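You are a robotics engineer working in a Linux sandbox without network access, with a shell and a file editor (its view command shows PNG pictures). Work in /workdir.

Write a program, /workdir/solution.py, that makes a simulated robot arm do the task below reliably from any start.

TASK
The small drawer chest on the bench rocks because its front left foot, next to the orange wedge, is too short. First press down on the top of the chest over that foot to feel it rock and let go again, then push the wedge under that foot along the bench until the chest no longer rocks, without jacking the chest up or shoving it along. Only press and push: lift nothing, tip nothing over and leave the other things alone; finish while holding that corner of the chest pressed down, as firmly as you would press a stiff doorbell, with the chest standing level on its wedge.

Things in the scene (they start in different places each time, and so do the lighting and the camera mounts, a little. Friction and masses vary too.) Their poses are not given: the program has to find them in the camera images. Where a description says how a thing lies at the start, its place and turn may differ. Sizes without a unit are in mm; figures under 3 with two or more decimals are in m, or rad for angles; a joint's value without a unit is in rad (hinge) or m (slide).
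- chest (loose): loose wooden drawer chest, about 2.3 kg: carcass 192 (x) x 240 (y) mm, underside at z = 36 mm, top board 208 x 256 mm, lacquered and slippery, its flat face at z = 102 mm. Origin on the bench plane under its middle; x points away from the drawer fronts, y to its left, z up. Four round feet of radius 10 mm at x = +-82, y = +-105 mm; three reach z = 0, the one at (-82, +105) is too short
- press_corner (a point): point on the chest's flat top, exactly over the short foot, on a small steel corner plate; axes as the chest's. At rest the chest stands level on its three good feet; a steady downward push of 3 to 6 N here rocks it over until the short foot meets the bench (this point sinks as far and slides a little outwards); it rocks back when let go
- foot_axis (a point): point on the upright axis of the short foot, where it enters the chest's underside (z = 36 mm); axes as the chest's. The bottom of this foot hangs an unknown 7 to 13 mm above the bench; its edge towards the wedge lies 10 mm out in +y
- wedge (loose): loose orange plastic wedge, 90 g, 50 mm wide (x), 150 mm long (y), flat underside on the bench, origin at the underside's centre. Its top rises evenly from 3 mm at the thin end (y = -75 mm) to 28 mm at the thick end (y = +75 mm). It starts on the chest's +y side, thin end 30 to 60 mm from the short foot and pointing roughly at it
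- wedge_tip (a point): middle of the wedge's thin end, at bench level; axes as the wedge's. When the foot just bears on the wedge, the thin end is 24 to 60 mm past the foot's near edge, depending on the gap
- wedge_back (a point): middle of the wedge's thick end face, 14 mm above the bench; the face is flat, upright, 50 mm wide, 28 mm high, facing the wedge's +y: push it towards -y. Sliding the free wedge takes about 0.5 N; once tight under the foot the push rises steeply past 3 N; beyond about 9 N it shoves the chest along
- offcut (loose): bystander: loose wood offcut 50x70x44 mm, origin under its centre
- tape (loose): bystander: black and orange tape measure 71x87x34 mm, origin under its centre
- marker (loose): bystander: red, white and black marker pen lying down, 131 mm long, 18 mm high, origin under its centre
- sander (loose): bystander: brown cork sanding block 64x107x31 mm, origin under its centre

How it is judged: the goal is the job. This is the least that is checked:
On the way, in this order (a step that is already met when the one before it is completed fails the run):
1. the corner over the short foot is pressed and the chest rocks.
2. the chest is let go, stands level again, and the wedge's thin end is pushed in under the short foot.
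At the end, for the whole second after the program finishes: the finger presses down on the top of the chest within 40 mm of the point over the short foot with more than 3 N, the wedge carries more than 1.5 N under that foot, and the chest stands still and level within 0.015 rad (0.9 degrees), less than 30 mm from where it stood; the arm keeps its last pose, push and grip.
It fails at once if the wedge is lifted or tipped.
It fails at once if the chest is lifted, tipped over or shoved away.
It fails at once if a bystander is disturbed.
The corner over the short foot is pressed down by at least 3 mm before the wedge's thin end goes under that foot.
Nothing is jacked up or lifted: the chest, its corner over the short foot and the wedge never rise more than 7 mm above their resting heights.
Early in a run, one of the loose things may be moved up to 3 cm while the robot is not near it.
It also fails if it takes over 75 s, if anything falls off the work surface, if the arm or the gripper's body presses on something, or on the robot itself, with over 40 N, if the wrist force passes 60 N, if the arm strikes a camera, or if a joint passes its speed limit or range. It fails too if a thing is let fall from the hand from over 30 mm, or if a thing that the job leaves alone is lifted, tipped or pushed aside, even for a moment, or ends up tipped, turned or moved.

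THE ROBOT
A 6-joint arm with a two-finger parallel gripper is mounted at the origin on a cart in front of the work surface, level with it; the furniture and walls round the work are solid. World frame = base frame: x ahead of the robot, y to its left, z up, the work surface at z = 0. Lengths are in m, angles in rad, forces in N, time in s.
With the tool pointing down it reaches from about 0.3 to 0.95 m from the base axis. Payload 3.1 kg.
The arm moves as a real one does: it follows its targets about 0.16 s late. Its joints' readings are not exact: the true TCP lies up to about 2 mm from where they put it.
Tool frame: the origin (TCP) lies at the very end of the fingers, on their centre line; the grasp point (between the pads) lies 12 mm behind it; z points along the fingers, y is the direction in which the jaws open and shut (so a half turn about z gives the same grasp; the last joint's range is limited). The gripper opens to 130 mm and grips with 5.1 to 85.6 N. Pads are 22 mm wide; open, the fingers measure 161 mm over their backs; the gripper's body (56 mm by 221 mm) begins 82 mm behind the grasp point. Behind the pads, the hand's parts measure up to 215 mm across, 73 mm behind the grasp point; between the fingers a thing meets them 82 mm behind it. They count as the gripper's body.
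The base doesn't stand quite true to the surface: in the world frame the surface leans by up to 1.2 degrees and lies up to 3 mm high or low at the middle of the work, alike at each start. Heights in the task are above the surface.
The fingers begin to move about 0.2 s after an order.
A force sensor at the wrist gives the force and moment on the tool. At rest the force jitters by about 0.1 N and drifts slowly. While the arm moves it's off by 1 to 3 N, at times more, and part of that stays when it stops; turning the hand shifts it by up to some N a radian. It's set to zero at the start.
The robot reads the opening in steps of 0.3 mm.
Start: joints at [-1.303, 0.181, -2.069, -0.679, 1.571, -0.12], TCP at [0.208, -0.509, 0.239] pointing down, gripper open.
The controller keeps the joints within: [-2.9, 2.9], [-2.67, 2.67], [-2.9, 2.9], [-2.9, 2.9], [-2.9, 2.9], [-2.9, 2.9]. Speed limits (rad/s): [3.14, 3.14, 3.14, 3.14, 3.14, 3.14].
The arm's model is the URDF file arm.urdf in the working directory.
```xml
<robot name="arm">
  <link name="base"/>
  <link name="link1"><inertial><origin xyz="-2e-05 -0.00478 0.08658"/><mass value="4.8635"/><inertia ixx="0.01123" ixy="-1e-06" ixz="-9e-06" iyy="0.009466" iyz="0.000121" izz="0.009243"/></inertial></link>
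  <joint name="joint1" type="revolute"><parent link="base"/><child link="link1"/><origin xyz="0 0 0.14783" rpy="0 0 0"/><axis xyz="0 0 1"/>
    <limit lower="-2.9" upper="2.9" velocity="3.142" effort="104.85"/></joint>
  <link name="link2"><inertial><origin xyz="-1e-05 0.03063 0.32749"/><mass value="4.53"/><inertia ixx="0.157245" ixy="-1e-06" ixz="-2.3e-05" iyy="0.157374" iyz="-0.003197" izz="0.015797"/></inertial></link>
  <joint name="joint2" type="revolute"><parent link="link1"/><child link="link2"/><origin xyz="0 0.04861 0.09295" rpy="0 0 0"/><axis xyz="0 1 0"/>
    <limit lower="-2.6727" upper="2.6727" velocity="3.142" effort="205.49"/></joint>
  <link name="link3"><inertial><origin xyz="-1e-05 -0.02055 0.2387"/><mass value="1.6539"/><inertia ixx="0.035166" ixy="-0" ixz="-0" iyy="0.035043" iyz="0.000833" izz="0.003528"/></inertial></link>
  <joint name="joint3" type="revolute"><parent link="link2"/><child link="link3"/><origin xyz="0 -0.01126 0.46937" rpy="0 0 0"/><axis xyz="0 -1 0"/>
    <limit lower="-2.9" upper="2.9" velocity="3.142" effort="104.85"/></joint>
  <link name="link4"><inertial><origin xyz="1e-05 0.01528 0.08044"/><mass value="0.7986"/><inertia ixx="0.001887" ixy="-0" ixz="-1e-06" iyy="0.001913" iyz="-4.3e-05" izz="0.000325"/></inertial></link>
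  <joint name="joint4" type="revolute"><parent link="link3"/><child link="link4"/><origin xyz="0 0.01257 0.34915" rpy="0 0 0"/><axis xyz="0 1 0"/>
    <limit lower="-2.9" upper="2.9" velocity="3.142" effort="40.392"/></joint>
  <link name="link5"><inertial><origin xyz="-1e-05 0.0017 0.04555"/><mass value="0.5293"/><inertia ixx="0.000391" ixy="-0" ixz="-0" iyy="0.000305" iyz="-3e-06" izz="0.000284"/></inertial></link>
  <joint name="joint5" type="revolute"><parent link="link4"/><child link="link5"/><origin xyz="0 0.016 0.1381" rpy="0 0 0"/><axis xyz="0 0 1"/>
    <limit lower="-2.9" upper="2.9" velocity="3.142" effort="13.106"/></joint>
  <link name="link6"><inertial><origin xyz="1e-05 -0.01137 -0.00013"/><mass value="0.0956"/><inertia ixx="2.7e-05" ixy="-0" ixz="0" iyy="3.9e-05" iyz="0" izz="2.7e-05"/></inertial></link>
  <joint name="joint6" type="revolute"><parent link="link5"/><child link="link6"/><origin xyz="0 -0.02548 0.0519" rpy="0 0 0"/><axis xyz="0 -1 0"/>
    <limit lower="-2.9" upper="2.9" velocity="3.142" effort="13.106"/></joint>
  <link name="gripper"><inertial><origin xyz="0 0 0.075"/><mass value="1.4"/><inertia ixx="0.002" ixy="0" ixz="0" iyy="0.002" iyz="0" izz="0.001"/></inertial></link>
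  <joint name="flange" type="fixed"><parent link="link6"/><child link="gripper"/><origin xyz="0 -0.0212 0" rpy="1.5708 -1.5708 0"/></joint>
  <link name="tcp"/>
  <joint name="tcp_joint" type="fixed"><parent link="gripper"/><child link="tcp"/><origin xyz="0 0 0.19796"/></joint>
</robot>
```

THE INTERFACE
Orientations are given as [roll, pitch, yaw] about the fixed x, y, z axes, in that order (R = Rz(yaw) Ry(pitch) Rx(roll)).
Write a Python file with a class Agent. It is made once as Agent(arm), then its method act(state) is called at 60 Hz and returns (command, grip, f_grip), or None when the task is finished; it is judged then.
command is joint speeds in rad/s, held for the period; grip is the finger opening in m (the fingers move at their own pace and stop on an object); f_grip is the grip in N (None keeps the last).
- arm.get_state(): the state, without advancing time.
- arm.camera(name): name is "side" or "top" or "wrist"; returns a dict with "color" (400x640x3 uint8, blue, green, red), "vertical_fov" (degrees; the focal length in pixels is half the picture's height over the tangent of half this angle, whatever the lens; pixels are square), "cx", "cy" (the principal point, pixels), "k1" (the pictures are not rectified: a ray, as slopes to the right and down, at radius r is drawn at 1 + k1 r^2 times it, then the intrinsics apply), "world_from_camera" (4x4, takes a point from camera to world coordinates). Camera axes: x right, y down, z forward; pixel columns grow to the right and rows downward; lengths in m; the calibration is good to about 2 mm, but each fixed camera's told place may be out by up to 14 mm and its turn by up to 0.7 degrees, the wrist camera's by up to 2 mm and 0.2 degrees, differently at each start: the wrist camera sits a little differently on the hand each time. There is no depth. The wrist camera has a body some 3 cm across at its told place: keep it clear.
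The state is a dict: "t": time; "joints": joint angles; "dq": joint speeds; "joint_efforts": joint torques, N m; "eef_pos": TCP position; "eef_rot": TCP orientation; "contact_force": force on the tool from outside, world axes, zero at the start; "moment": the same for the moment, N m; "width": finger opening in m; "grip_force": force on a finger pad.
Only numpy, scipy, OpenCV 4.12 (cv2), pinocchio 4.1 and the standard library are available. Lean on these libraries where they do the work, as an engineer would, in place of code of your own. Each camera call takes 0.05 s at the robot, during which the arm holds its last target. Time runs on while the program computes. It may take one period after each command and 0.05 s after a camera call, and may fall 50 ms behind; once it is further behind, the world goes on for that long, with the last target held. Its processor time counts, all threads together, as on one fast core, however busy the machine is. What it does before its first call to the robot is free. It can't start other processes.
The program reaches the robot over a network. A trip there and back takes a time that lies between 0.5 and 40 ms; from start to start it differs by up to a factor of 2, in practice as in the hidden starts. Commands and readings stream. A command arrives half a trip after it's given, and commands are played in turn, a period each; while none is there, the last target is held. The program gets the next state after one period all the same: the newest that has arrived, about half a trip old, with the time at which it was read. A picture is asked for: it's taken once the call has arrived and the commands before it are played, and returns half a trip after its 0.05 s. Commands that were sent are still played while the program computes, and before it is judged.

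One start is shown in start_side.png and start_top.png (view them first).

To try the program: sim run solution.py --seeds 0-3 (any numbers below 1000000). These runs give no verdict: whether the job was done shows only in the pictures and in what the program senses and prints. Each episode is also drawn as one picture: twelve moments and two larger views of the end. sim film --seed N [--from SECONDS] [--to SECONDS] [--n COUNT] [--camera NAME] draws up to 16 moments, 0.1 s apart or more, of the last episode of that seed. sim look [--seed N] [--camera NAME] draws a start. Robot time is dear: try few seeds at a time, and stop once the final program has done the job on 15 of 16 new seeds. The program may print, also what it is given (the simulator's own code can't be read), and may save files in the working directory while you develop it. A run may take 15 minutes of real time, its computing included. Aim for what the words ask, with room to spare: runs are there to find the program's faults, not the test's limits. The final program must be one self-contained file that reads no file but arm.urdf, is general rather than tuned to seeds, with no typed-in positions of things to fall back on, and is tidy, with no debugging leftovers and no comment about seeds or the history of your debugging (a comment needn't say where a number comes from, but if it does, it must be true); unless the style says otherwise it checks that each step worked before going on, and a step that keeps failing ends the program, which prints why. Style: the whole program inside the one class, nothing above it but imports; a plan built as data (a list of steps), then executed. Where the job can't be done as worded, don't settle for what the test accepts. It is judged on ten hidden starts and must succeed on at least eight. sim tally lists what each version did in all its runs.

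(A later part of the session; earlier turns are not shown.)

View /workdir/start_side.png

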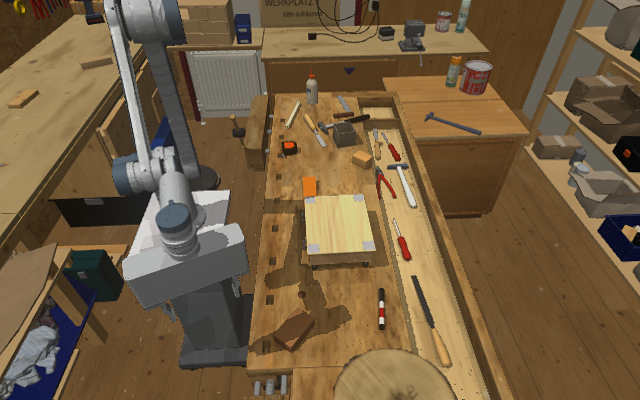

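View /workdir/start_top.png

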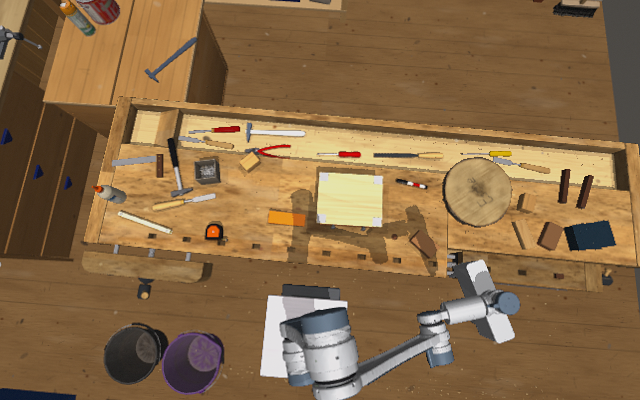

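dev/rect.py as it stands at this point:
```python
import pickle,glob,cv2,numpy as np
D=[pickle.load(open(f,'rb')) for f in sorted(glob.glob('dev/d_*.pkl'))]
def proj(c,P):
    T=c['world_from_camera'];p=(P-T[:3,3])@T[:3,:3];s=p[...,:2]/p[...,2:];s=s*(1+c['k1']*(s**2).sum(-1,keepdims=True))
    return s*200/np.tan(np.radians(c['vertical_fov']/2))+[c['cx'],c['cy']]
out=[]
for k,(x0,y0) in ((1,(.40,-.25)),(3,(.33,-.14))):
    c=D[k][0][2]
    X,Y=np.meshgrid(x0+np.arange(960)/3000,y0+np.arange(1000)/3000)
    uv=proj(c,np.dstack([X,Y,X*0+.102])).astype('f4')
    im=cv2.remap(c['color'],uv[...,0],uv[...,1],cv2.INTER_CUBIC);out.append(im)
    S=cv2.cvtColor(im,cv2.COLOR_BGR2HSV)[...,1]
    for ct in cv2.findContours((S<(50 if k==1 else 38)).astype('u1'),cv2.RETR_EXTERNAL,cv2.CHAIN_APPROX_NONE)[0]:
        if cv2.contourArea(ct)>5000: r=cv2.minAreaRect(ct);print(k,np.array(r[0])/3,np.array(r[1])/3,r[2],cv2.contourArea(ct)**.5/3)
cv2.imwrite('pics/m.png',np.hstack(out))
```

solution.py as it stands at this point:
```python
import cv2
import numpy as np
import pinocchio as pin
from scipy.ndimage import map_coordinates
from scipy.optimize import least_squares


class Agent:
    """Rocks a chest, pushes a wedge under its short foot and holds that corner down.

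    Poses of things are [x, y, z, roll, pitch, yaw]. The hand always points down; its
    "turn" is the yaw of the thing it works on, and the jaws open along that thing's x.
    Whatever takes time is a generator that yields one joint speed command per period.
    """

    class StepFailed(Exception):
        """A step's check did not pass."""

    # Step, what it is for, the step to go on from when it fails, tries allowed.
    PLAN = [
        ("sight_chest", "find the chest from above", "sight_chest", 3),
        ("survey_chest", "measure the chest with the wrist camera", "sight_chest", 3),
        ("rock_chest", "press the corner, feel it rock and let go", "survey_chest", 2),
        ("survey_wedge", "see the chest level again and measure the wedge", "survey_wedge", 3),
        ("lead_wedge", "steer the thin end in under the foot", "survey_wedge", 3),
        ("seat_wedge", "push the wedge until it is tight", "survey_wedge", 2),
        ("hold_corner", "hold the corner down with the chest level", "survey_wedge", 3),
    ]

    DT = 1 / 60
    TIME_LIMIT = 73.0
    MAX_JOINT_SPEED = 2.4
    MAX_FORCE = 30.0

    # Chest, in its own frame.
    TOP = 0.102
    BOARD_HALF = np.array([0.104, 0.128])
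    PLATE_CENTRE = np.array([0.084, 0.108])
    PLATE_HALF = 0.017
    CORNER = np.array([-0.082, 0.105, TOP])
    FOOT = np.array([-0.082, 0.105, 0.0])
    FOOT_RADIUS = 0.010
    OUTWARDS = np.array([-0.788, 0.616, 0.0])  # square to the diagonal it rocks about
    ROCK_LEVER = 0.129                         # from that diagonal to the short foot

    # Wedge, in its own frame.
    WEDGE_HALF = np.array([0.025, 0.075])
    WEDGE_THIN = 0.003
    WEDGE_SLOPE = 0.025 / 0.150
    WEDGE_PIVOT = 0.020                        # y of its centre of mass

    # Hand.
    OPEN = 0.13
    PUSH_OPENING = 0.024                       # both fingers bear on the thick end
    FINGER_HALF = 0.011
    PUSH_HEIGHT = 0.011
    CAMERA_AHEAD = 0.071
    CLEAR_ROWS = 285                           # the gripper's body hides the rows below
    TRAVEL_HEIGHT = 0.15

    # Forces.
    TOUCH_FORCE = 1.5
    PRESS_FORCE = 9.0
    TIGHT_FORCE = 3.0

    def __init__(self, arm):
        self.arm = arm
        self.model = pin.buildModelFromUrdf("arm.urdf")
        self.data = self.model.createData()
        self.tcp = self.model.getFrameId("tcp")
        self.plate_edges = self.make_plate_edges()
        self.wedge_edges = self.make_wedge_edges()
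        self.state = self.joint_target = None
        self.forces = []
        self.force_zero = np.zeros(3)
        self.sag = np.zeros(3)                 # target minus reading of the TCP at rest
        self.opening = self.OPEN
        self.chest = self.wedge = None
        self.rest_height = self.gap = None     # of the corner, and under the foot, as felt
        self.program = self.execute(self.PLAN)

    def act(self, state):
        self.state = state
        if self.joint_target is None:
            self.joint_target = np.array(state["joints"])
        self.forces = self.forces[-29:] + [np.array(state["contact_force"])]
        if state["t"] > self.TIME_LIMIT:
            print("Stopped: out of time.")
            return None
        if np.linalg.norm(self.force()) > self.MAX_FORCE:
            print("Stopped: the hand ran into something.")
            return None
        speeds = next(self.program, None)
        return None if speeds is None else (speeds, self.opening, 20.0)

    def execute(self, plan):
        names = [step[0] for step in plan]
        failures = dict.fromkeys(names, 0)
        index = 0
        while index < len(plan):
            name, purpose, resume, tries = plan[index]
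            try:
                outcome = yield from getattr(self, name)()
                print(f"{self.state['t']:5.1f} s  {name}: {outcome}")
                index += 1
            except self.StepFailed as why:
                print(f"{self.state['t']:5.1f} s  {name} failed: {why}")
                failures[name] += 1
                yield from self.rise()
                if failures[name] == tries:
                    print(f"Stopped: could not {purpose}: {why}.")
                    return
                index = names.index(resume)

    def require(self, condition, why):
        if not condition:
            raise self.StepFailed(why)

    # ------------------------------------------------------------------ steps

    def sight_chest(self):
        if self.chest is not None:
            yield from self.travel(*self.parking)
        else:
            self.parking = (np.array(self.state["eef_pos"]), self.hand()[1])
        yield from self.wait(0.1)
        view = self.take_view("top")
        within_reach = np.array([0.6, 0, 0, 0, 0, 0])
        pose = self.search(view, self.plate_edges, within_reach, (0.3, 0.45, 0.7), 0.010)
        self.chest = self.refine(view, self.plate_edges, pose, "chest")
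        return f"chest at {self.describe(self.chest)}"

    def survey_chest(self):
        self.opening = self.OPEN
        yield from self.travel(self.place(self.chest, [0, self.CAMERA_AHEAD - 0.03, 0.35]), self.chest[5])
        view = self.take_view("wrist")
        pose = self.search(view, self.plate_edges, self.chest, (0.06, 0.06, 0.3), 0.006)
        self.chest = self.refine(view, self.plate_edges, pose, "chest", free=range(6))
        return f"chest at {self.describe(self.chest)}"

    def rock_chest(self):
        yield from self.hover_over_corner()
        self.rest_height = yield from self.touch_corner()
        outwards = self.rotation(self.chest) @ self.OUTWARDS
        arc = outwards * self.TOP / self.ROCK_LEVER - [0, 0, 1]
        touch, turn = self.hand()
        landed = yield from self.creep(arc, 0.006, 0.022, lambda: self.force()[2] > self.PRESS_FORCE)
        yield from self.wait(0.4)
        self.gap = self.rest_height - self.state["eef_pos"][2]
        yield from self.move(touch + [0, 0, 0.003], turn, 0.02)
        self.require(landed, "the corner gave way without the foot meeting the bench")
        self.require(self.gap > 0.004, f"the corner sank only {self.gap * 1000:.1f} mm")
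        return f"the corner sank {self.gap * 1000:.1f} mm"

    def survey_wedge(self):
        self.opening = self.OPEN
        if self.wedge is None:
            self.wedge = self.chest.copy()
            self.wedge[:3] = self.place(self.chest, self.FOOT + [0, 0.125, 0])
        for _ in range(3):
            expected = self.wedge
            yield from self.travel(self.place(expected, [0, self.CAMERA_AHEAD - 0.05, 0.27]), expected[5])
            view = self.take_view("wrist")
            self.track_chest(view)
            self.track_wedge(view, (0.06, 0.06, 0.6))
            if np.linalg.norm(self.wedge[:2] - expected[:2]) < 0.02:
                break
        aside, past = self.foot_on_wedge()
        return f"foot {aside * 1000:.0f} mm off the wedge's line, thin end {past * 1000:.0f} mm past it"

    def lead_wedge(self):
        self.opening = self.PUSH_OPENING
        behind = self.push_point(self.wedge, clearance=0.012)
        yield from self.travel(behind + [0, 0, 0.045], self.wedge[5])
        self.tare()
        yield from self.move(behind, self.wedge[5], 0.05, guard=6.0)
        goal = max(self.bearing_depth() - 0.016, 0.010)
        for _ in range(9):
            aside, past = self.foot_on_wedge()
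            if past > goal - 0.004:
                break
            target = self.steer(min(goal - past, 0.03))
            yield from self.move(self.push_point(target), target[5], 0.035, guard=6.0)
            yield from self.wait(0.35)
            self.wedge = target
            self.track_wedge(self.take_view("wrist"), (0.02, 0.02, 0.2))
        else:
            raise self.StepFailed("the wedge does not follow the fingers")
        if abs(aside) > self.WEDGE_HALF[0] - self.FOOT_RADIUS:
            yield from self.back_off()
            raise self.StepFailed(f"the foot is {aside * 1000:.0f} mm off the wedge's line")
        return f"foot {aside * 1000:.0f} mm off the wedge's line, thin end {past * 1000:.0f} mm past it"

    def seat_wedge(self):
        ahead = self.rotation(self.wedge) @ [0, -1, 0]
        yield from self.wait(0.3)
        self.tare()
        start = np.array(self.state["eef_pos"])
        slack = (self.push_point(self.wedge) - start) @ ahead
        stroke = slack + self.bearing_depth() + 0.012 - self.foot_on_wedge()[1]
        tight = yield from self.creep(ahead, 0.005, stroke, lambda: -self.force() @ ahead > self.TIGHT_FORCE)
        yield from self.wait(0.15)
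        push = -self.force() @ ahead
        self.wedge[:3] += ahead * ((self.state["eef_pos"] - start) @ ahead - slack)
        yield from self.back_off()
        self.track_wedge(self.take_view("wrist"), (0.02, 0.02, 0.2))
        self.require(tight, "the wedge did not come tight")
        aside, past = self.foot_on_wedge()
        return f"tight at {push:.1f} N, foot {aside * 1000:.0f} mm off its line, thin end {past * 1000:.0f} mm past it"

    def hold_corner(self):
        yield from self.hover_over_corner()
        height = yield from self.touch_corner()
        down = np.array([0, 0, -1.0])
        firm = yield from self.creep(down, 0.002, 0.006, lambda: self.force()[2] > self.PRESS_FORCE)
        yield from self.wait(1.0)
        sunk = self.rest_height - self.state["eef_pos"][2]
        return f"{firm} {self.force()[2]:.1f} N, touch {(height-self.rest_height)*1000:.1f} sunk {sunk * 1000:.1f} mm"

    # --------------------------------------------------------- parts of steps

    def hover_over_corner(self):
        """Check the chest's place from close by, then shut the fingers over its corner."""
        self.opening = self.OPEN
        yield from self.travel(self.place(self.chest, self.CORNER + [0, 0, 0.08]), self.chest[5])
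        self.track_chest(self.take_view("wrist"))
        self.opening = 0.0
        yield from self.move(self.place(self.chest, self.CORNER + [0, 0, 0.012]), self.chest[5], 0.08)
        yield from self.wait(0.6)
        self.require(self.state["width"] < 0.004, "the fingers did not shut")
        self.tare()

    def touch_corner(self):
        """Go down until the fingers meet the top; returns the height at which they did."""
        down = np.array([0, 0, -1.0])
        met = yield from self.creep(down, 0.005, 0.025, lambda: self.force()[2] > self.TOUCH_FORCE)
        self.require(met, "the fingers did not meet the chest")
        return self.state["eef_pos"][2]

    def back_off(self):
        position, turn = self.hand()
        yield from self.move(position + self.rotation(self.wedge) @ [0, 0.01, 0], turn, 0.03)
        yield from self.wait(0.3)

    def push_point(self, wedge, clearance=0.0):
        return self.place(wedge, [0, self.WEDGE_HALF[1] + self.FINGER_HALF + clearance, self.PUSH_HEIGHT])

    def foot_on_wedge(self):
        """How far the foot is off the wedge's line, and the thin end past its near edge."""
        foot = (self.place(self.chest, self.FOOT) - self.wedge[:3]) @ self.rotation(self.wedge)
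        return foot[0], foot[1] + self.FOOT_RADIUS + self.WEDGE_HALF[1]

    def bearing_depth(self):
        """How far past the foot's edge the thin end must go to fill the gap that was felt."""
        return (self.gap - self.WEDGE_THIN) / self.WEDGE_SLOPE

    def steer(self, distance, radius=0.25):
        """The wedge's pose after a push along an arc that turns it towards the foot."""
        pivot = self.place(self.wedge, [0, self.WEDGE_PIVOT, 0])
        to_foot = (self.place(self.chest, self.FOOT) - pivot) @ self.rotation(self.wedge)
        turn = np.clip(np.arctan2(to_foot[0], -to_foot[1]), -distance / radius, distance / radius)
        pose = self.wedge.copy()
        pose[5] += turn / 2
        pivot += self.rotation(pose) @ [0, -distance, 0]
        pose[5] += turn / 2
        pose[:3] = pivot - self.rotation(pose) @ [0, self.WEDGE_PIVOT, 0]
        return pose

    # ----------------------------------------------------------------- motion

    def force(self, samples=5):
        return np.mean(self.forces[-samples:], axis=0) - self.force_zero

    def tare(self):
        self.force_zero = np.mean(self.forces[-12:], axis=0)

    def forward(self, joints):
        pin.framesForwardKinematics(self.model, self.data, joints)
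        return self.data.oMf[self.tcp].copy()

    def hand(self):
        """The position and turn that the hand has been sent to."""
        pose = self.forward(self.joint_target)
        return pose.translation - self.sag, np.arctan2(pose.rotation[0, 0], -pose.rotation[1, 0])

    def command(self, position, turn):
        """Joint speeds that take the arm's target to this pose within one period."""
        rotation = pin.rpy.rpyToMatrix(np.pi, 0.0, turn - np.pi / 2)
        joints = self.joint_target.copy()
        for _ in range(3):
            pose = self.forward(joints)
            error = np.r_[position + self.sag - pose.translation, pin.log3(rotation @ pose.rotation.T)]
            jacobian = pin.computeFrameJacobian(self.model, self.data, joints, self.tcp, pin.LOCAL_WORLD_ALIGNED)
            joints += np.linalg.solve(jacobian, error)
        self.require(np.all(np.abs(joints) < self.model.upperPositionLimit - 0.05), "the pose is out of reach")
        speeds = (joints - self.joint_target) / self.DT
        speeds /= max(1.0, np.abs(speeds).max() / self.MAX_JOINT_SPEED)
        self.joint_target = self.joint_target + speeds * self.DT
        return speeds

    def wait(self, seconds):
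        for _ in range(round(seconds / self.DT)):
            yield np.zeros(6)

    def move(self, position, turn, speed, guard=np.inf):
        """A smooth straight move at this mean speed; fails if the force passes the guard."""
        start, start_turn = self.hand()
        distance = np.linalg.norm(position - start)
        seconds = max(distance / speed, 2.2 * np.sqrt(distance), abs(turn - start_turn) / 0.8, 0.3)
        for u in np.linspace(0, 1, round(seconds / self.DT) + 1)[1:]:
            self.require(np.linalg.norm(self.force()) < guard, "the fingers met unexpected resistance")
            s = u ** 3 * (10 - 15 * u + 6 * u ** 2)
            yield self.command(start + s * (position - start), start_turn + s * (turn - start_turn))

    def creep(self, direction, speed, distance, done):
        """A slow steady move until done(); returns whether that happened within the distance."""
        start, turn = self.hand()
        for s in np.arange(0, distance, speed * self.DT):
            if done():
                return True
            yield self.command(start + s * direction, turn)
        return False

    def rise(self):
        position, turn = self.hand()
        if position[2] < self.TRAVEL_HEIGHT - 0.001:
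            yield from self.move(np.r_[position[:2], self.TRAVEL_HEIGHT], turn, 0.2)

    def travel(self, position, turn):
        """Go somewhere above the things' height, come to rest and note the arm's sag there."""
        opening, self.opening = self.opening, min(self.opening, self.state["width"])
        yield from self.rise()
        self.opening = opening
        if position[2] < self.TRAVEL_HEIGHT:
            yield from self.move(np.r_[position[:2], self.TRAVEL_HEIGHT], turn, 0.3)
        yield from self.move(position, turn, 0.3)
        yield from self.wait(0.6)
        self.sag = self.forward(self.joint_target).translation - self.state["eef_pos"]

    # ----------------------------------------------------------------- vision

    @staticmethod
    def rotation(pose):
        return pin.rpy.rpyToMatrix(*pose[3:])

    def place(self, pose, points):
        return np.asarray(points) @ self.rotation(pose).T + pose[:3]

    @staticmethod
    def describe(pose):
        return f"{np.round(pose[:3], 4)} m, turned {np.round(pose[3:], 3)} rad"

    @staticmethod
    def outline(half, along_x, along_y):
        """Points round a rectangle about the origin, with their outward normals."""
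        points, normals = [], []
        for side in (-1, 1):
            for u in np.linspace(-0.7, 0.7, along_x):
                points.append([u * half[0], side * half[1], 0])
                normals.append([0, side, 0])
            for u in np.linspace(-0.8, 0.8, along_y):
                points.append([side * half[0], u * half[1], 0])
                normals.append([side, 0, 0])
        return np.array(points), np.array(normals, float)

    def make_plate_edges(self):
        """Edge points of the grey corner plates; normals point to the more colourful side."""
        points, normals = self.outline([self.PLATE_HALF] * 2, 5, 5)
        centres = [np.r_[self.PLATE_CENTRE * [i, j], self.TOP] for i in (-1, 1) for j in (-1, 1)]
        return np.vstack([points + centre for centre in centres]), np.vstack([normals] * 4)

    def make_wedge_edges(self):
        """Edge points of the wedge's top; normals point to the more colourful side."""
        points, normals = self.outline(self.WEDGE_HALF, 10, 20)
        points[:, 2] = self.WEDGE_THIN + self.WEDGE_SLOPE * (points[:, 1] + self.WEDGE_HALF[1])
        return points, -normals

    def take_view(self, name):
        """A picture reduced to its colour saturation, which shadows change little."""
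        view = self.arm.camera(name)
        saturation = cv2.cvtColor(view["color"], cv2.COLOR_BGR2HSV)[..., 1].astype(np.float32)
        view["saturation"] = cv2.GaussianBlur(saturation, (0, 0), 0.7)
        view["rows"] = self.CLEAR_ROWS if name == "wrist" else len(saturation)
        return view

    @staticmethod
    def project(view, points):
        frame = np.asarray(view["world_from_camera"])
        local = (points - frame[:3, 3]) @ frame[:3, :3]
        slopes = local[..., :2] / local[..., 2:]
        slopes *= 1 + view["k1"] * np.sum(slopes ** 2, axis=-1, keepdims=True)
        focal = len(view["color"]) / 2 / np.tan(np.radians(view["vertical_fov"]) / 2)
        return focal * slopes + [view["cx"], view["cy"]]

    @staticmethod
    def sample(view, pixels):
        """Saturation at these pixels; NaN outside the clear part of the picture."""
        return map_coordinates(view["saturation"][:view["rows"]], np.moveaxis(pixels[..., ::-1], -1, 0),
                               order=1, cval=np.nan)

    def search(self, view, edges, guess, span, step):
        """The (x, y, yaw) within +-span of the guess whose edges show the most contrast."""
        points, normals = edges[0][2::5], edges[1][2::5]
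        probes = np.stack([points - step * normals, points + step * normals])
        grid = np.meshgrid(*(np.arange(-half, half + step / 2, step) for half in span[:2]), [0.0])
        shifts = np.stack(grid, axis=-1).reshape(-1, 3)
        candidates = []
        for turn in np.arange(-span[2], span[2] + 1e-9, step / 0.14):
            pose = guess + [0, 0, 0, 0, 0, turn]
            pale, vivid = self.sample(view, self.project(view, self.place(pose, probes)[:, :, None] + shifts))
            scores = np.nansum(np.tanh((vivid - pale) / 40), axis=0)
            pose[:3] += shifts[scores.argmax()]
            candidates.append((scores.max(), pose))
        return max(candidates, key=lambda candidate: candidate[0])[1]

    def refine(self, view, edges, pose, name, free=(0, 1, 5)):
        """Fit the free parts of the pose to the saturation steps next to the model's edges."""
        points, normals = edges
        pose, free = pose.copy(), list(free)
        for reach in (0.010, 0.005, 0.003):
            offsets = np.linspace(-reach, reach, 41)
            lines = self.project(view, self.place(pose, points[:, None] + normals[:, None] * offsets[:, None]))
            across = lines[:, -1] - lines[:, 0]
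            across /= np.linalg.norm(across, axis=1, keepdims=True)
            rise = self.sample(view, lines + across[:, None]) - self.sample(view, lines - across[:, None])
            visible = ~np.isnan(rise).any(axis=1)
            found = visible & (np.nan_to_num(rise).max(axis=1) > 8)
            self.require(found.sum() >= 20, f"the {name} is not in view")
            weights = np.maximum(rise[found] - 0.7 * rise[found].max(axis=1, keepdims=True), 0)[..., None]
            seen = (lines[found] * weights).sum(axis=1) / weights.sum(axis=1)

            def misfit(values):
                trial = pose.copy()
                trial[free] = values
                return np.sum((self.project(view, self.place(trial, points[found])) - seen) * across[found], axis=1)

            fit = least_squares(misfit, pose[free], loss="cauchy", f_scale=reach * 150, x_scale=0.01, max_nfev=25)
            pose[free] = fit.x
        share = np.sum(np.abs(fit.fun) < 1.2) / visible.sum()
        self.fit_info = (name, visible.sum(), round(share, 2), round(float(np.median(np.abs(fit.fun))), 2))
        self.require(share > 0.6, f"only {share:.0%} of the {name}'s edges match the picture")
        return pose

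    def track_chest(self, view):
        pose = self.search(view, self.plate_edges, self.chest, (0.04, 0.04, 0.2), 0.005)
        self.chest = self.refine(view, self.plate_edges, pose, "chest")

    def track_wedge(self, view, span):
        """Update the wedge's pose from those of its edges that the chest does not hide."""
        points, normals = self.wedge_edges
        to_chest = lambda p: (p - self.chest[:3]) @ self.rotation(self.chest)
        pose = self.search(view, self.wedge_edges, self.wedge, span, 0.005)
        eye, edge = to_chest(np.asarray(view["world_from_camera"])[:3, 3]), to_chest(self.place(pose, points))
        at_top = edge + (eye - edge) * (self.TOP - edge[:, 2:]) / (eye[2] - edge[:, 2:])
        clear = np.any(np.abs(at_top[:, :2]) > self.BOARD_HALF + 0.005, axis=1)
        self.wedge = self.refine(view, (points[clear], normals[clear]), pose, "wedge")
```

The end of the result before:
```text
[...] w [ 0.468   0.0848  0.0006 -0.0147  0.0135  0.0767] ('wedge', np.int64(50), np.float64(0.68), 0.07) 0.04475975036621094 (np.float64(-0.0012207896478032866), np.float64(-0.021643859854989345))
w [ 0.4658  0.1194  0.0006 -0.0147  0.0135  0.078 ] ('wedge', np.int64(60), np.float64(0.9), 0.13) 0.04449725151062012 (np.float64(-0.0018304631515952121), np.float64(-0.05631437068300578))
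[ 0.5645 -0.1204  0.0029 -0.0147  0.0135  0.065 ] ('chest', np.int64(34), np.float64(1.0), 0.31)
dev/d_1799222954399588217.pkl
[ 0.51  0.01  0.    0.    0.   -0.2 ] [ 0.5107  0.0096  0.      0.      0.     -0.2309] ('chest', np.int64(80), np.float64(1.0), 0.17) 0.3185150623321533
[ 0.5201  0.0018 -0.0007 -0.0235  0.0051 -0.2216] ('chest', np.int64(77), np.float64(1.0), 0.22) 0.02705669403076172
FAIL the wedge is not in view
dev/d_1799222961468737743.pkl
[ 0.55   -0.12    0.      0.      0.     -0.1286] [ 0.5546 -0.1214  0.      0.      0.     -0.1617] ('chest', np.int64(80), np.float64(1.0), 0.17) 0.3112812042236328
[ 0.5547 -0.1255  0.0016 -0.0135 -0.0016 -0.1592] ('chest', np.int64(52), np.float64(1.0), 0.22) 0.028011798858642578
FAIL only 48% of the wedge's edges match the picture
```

```bash
cd /workdir; cat > dev/mk.sh <<'E'
cp solution.py dev/dbg.py
cat >> dev/dbg.py <<'F'

import pickle,time
Base=Agent
class Agent(Base):
    def __init__(s,arm):
        super().__init__(arm); s.log=[]; s.views=[]; s.fits=[]
    def take_view(s,n):
        v=super().take_view(n); s.views.append({k:x for k,x in v.items() if k!='saturation'}); return v
    def refine(s,view,edges,pose,name,**k):
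        p=super().refine(view,edges,pose,name,**k); s.fits.append((len(s.views)-1,name,p.copy(),edges))
        print('        fit',round(s.state['t'],1),name,np.round(p,4),getattr(s,'fit_info',''));return p
    def act(s,st):
        r=super().act(st)
        s.log.append((st,s.hand()[0],s.force_zero.copy()))
        if r is None:
            n=f'dev/r_{time.time_ns()}.pkl';print(n);pickle.dump((s.log,s.views,s.fits),open(n,'wb'))
        return r
F
E
cat > dev/plot.py <<'E'
import sys,pickle,cv2,numpy as np
def panel(t,ys,title,W=1800,H=260):
    im=np.full((H,W,3),255,'u1');lo=min(y.min() for y in ys);hi=max(y.max() for y in ys)
    X=lambda t_:((t_-t[0])/(t[-1]-t[0])*(W-60)+50);Y=lambda y:H-15-(y-lo)/(hi-lo+1e-9)*(H-30)
    for g in np.arange(np.ceil(t[0]),t[-1],2):cv2.line(im,(int(X(g)),0),(int(X(g)),H),(225,)*3);cv2.putText(im,f'{g:.0f}',(int(X(g)),H-2),0,.4,(0,0,0))
    for g in np.linspace(lo,hi,7):cv2.line(im,(50,int(Y(g))),(W,int(Y(g))),(225,)*3);cv2.putText(im,f'{g:.1f}',(0,int(Y(g))),0,.4,(0,0,0))
    for y,c in zip(ys,[(0,0,255),(0,160,0),(255,0,0)]):cv2.polylines(im,[np.c_[X(t),Y(y)].astype('i4')],0,c,1,cv2.LINE_AA)
    cv2.putText(im,title,(60,14),0,.5,(0,0,0));return im
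out=[]
for f in sys.argv[1:]:
    L=pickle.load(open(f,'rb'))[0];t=np.array([l[0]['t'] for l in L]);F=np.array([l[0]['contact_force']-l[2] for l in L]);P=np.array([l[0]['eef_pos'] for l in L]);C=np.array([l[1] for l in L])
    out+=[panel(t,F.T,'F '+f,H=330),panel(t,np.clip((P-C).T*1000,-4,4),'pos-cmd',H=150)]
cv2.imwrite('pics/m.png',np.vstack(out))
E
sh dev/mk.sh; sim run dev/dbg.py --seeds 1-2; python3 dev/plot.py dev/r_*.pkl
```

View /workdir/pics/m.png

```text
seed 1: ran (34.73 s, 0.37 s of it while the program computed)
  peaks (forces smoothed over 0.04 s; joint_speed as a share of its limit): {'wrist_N': 13.98, 'joint_speed': 0.46}
  printed:
            fit 0.1 chest [ 0.5544 -0.101   0.      0.      0.      0.0645] ('chest', np.int64(80), np.float64(1.0), 0.06)
      0.1 s  sight_chest: chest at [ 0.5544 -0.101   0.    ] m, turned [0.    0.    0.064] rad
            fit 3.0 chest [ 0.5635 -0.1219  0.0029 -0.0212  0.0129  0.0637] ('chest', np.int64(80), np.float64(1.0), 0.09)
      3.0 s  survey_chest: chest at [ 0.5635 -0.1219  0.0029] m, turned [-0.021  0.013  0.064] rad
            fit 4.6 chest [ 0.5638 -0.1216  0.0029 -0.0212  0.0129  0.0642] ('chest', np.int64(40), np.float64(1.0), 0.25)
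     11.5 s  rock_chest: the corner sank 8.5 mm
            fit 13.5 chest [ 0.5646 -0.1214  0.0029 -0.0212  0.0129  0.0637] ('chest', np.int64(40), np.float64(1.0), 0.09)
            fit 13.5 wedge [ 0.4655  0.119  -0.0009 -0.0212  0.0129  0.0792] ('wedge', np.int64(60), np.float64(1.0), 0.19)
     13.5 s  survey_wedge: foot -1 mm off the wedge's line, thin end -56 mm past it
            fit 18.1 wedge [ 4.689e-01  8.840e-02 -3.000e-04 -2.120e-02  1.290e-02  7.690e-02] ('wedge', np.int64(44), np.float64(1.0), 0.16)
            fit 19.4 wedge [ 4.723e-01  5.740e-02  3.000e-04 -2.120e-02  1.290e-02  6.840e-02] ('wedge', np.int64(44), np.float64(1.0), 0.22)
            fit 20.2 wedge [ 0.4743  0.0439  0.0006 -0.0212  0.0129  0.054 ] ('wedge', np.int64(44), np.float64(1.0), 0.22)
     20.2 s  lead_wedge: foot -2 mm off the wedge's line, thin end 19 mm past it
            fit 25.6 wedge [ 0.4749  0.0319  0.001  -0.0212  0.0129  0.0542] ('wedge', np.int64(44), np.float64(0.77), 0.1)
     25.6 s  seat_wedge: tight at 4.3 N, foot -2 mm off its line, thin end 31 mm past it
            fit 27.9 chest [ 0.5635 -0.1219  0.0029 -0.0212  0.0129  0.0639] ('chest', np.int64(40), np.float64(1.0), 0.25)
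     33.4 s  hold_corner: True 11.8 N, touch 0.1 sunk 0.1 mm
    dev/r_1799223256086271570.pkl
seed 2: ran (35.0 s, 0.32 s of it while the program computed)
  peaks (forces smoothed over 0.04 s; joint_speed as a share of its limit): {'wrist_N': 15.12, 'joint_speed': 0.53}
  printed:
            fit 0.1 chest [ 0.5984 -0.1512  0.      0.      0.     -0.2192] ('chest', np.int64(80), np.float64(1.0), 0.24)
      0.1 s  sight_chest: chest at [ 0.5984 -0.1512  0.    ] m, turned [ 0.     0.    -0.219] rad
            fit 3.0 chest [ 0.5817 -0.1555  0.0025 -0.0237  0.0115 -0.2215] ('chest', np.int64(80), np.float64(1.0), 0.13)
      3.0 s  survey_chest: chest at [ 0.5817 -0.1555  0.0025] m, turned [-0.024  0.012 -0.222] rad
            fit 4.6 chest [ 0.5821 -0.1551  0.0025 -0.0237  0.0115 -0.2226] ('chest', np.int64(40), np.float64(0.95), 0.27)
     11.9 s  rock_chest: the corner sank 10.3 mm
            fit 13.9 chest [ 0.5826 -0.1553  0.0025 -0.0237  0.0115 -0.2216] ('chest', np.int64(40), np.float64(1.0), 0.19)
            fit 13.9 wedge [ 0.5573  0.083  -0.002  -0.0237  0.0115 -0.2896] ('wedge', np.int64(60), np.float64(1.0), 0.13)
     13.9 s  survey_wedge: foot 3 mm off the wedge's line, thin end -37 mm past it
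            fit 18.5 wedge [ 0.5512  0.0536 -0.0012 -0.0237  0.0115 -0.2646] ('wedge', np.int64(44), np.float64(1.0), 0.12)
            fit 19.8 wedge [ 5.452e-01  2.350e-02 -5.000e-04 -2.370e-02  1.150e-02 -2.766e-01] ('wedge', np.int64(44), np.float64(1.0), 0.2)
            fit 20.5 wedge [ 5.45e-01  1.92e-02 -4.00e-04 -2.37e-02  1.15e-02 -2.99e-01] ('wedge', np.int64(44), np.float64(1.0), 0.19)
     20.5 s  lead_wedge: foot -3 mm off the wedge's line, thin end 28 mm past it
            fit 26.0 wedge [ 5.434e-01  1.260e-02  1.000e-04 -2.370e-02  1.150e-02 -2.922e-01] ('wedge', np.int64(46), np.float64(0.76), 0.34)
     26.0 s  seat_wedge: tight at 4.8 N, foot -3 mm off its line, thin end 34 mm past it
            fit 28.2 chest [ 0.5819 -0.1553  0.0025 -0.0237  0.0115 -0.2212] ('chest', np.int64(40), np.float64(1.0), 0.31)
     33.7 s  hold_corner: True 11.1 N, touch 0.1 sunk 0.1 mm
    dev/r_1799223257139957954.pkl
seed 1 drawn, picture: /workdir/pics/film_8_1.png
seed 2 drawn, picture: /workdir/pics/film_8_2.png
2 run
```

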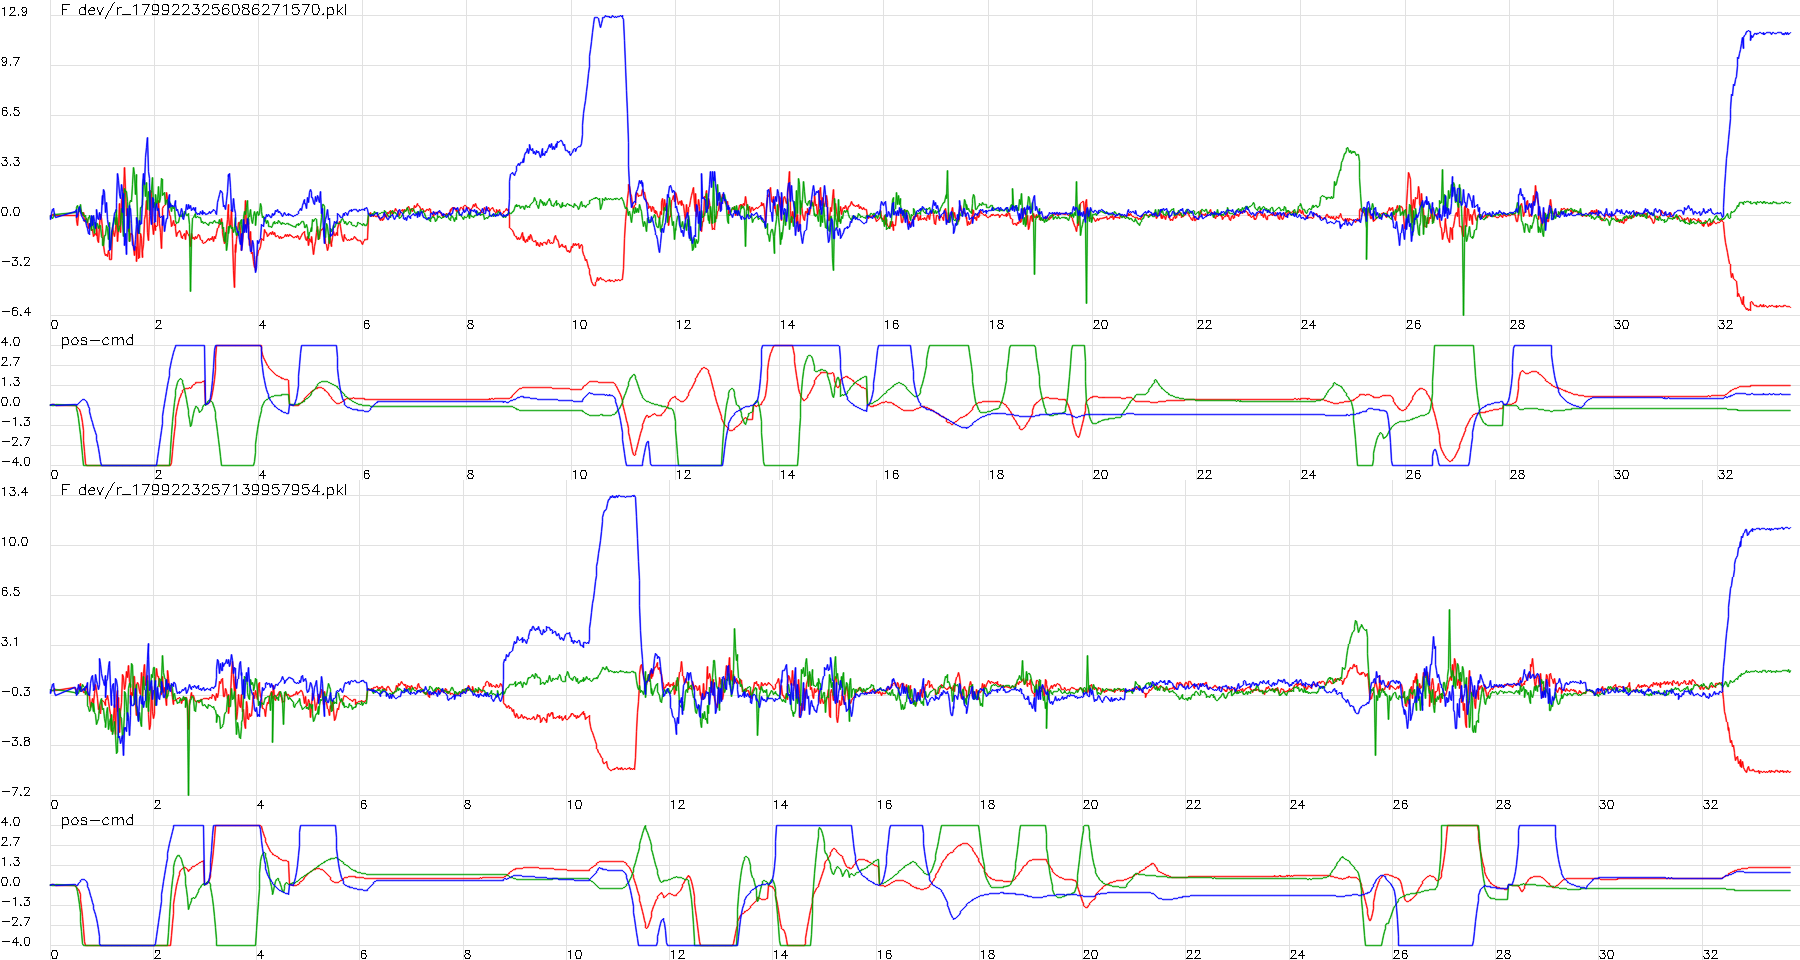

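View /workdir/pics/film_8_2.png

```bash
cd /workdir; cat > dev/views.py <<'E'
import sys,pickle,cv2,numpy as np
sys.path.insert(0,'.')
from solution import Agent
a=Agent(None)
L,V,F=pickle.load(open(sys.argv[1],'rb'))
I=[v['color'].copy() for v in V]
for k,n,p,e in F:
    for u in a.project(V[k],a.place(p,e[0])): cv2.circle(I[k],tuple(np.round(u*8).astype(int)),8,(255,0,0),-1,cv2.LINE_AA,3)
while len(I)%3:I.append(I[0]*0)
cv2.imwrite('pics/v.png',np.vstack([np.hstack(I[k:k+3]) for k in range(0,len(I),3)]))
t=np.array([l[0]['t'] for l in L]);P=np.array([l[0]['eef_pos'] for l in L]);Fz=np.array([l[0]['contact_force']-l[2] for l in L])[:,2]
print('seen corner',a.place(F[2][2],a.CORNER),'end',P[-1],'min z',P[:,2].min())
E
for f in dev/r_*.pkl; do python3 dev/views.py $f; done
```

View /workdir/pics/v.png

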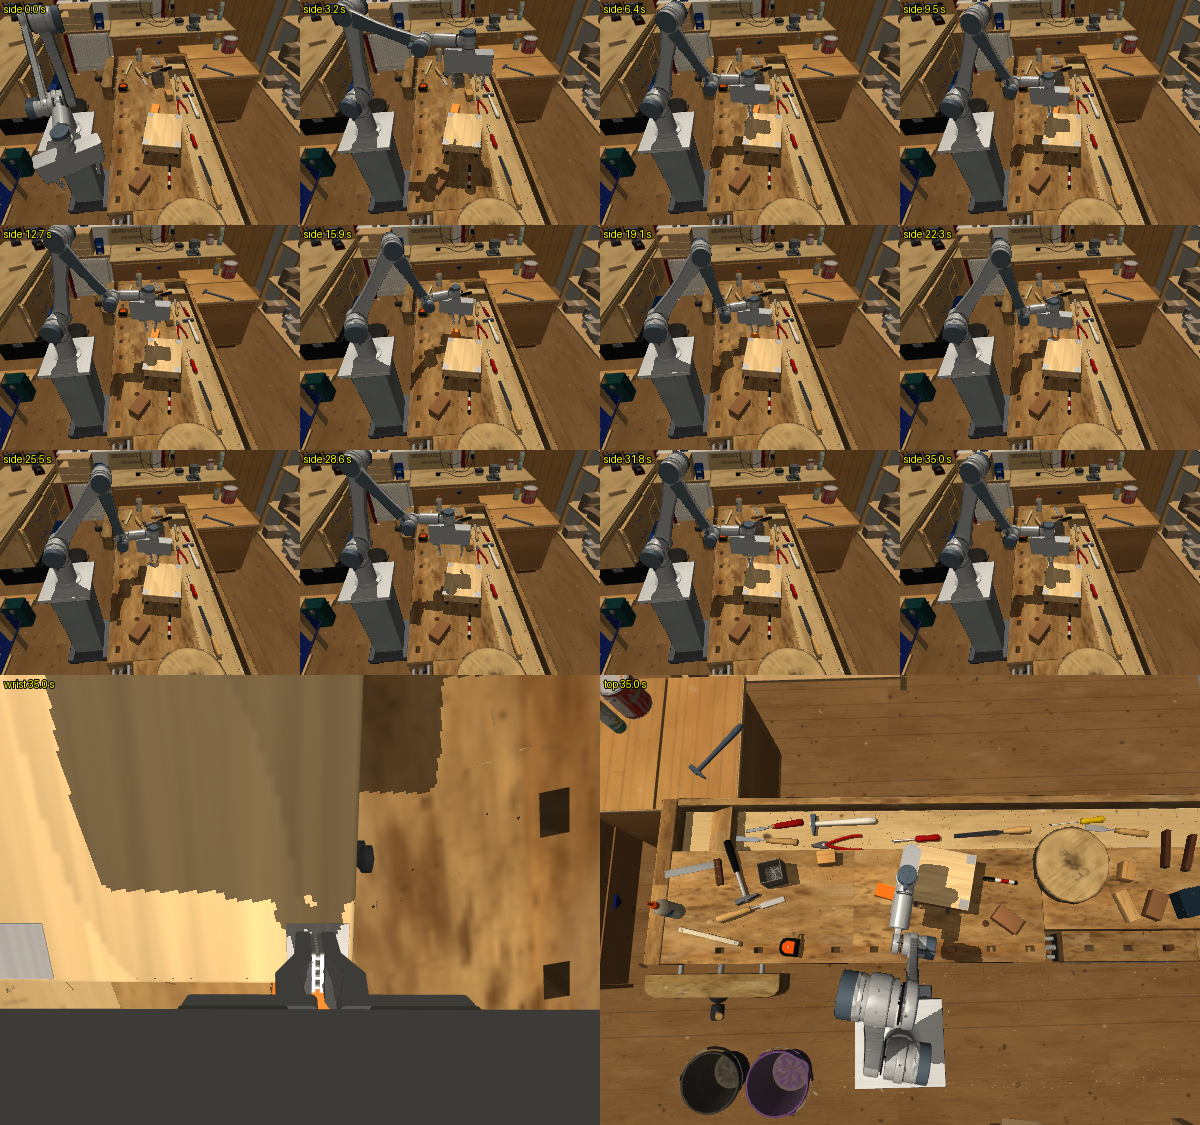

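```text
seen corner [ 0.47635142 -0.01983854  0.10368648] end [ 0.4775468  -0.02022836  0.10217979] min z 0.00731215404842624
seen corner [ 0.52697245 -0.0325281   0.10296932] end [ 0.52796827 -0.03291795  0.10188237] min z 0.004874449963463482
```

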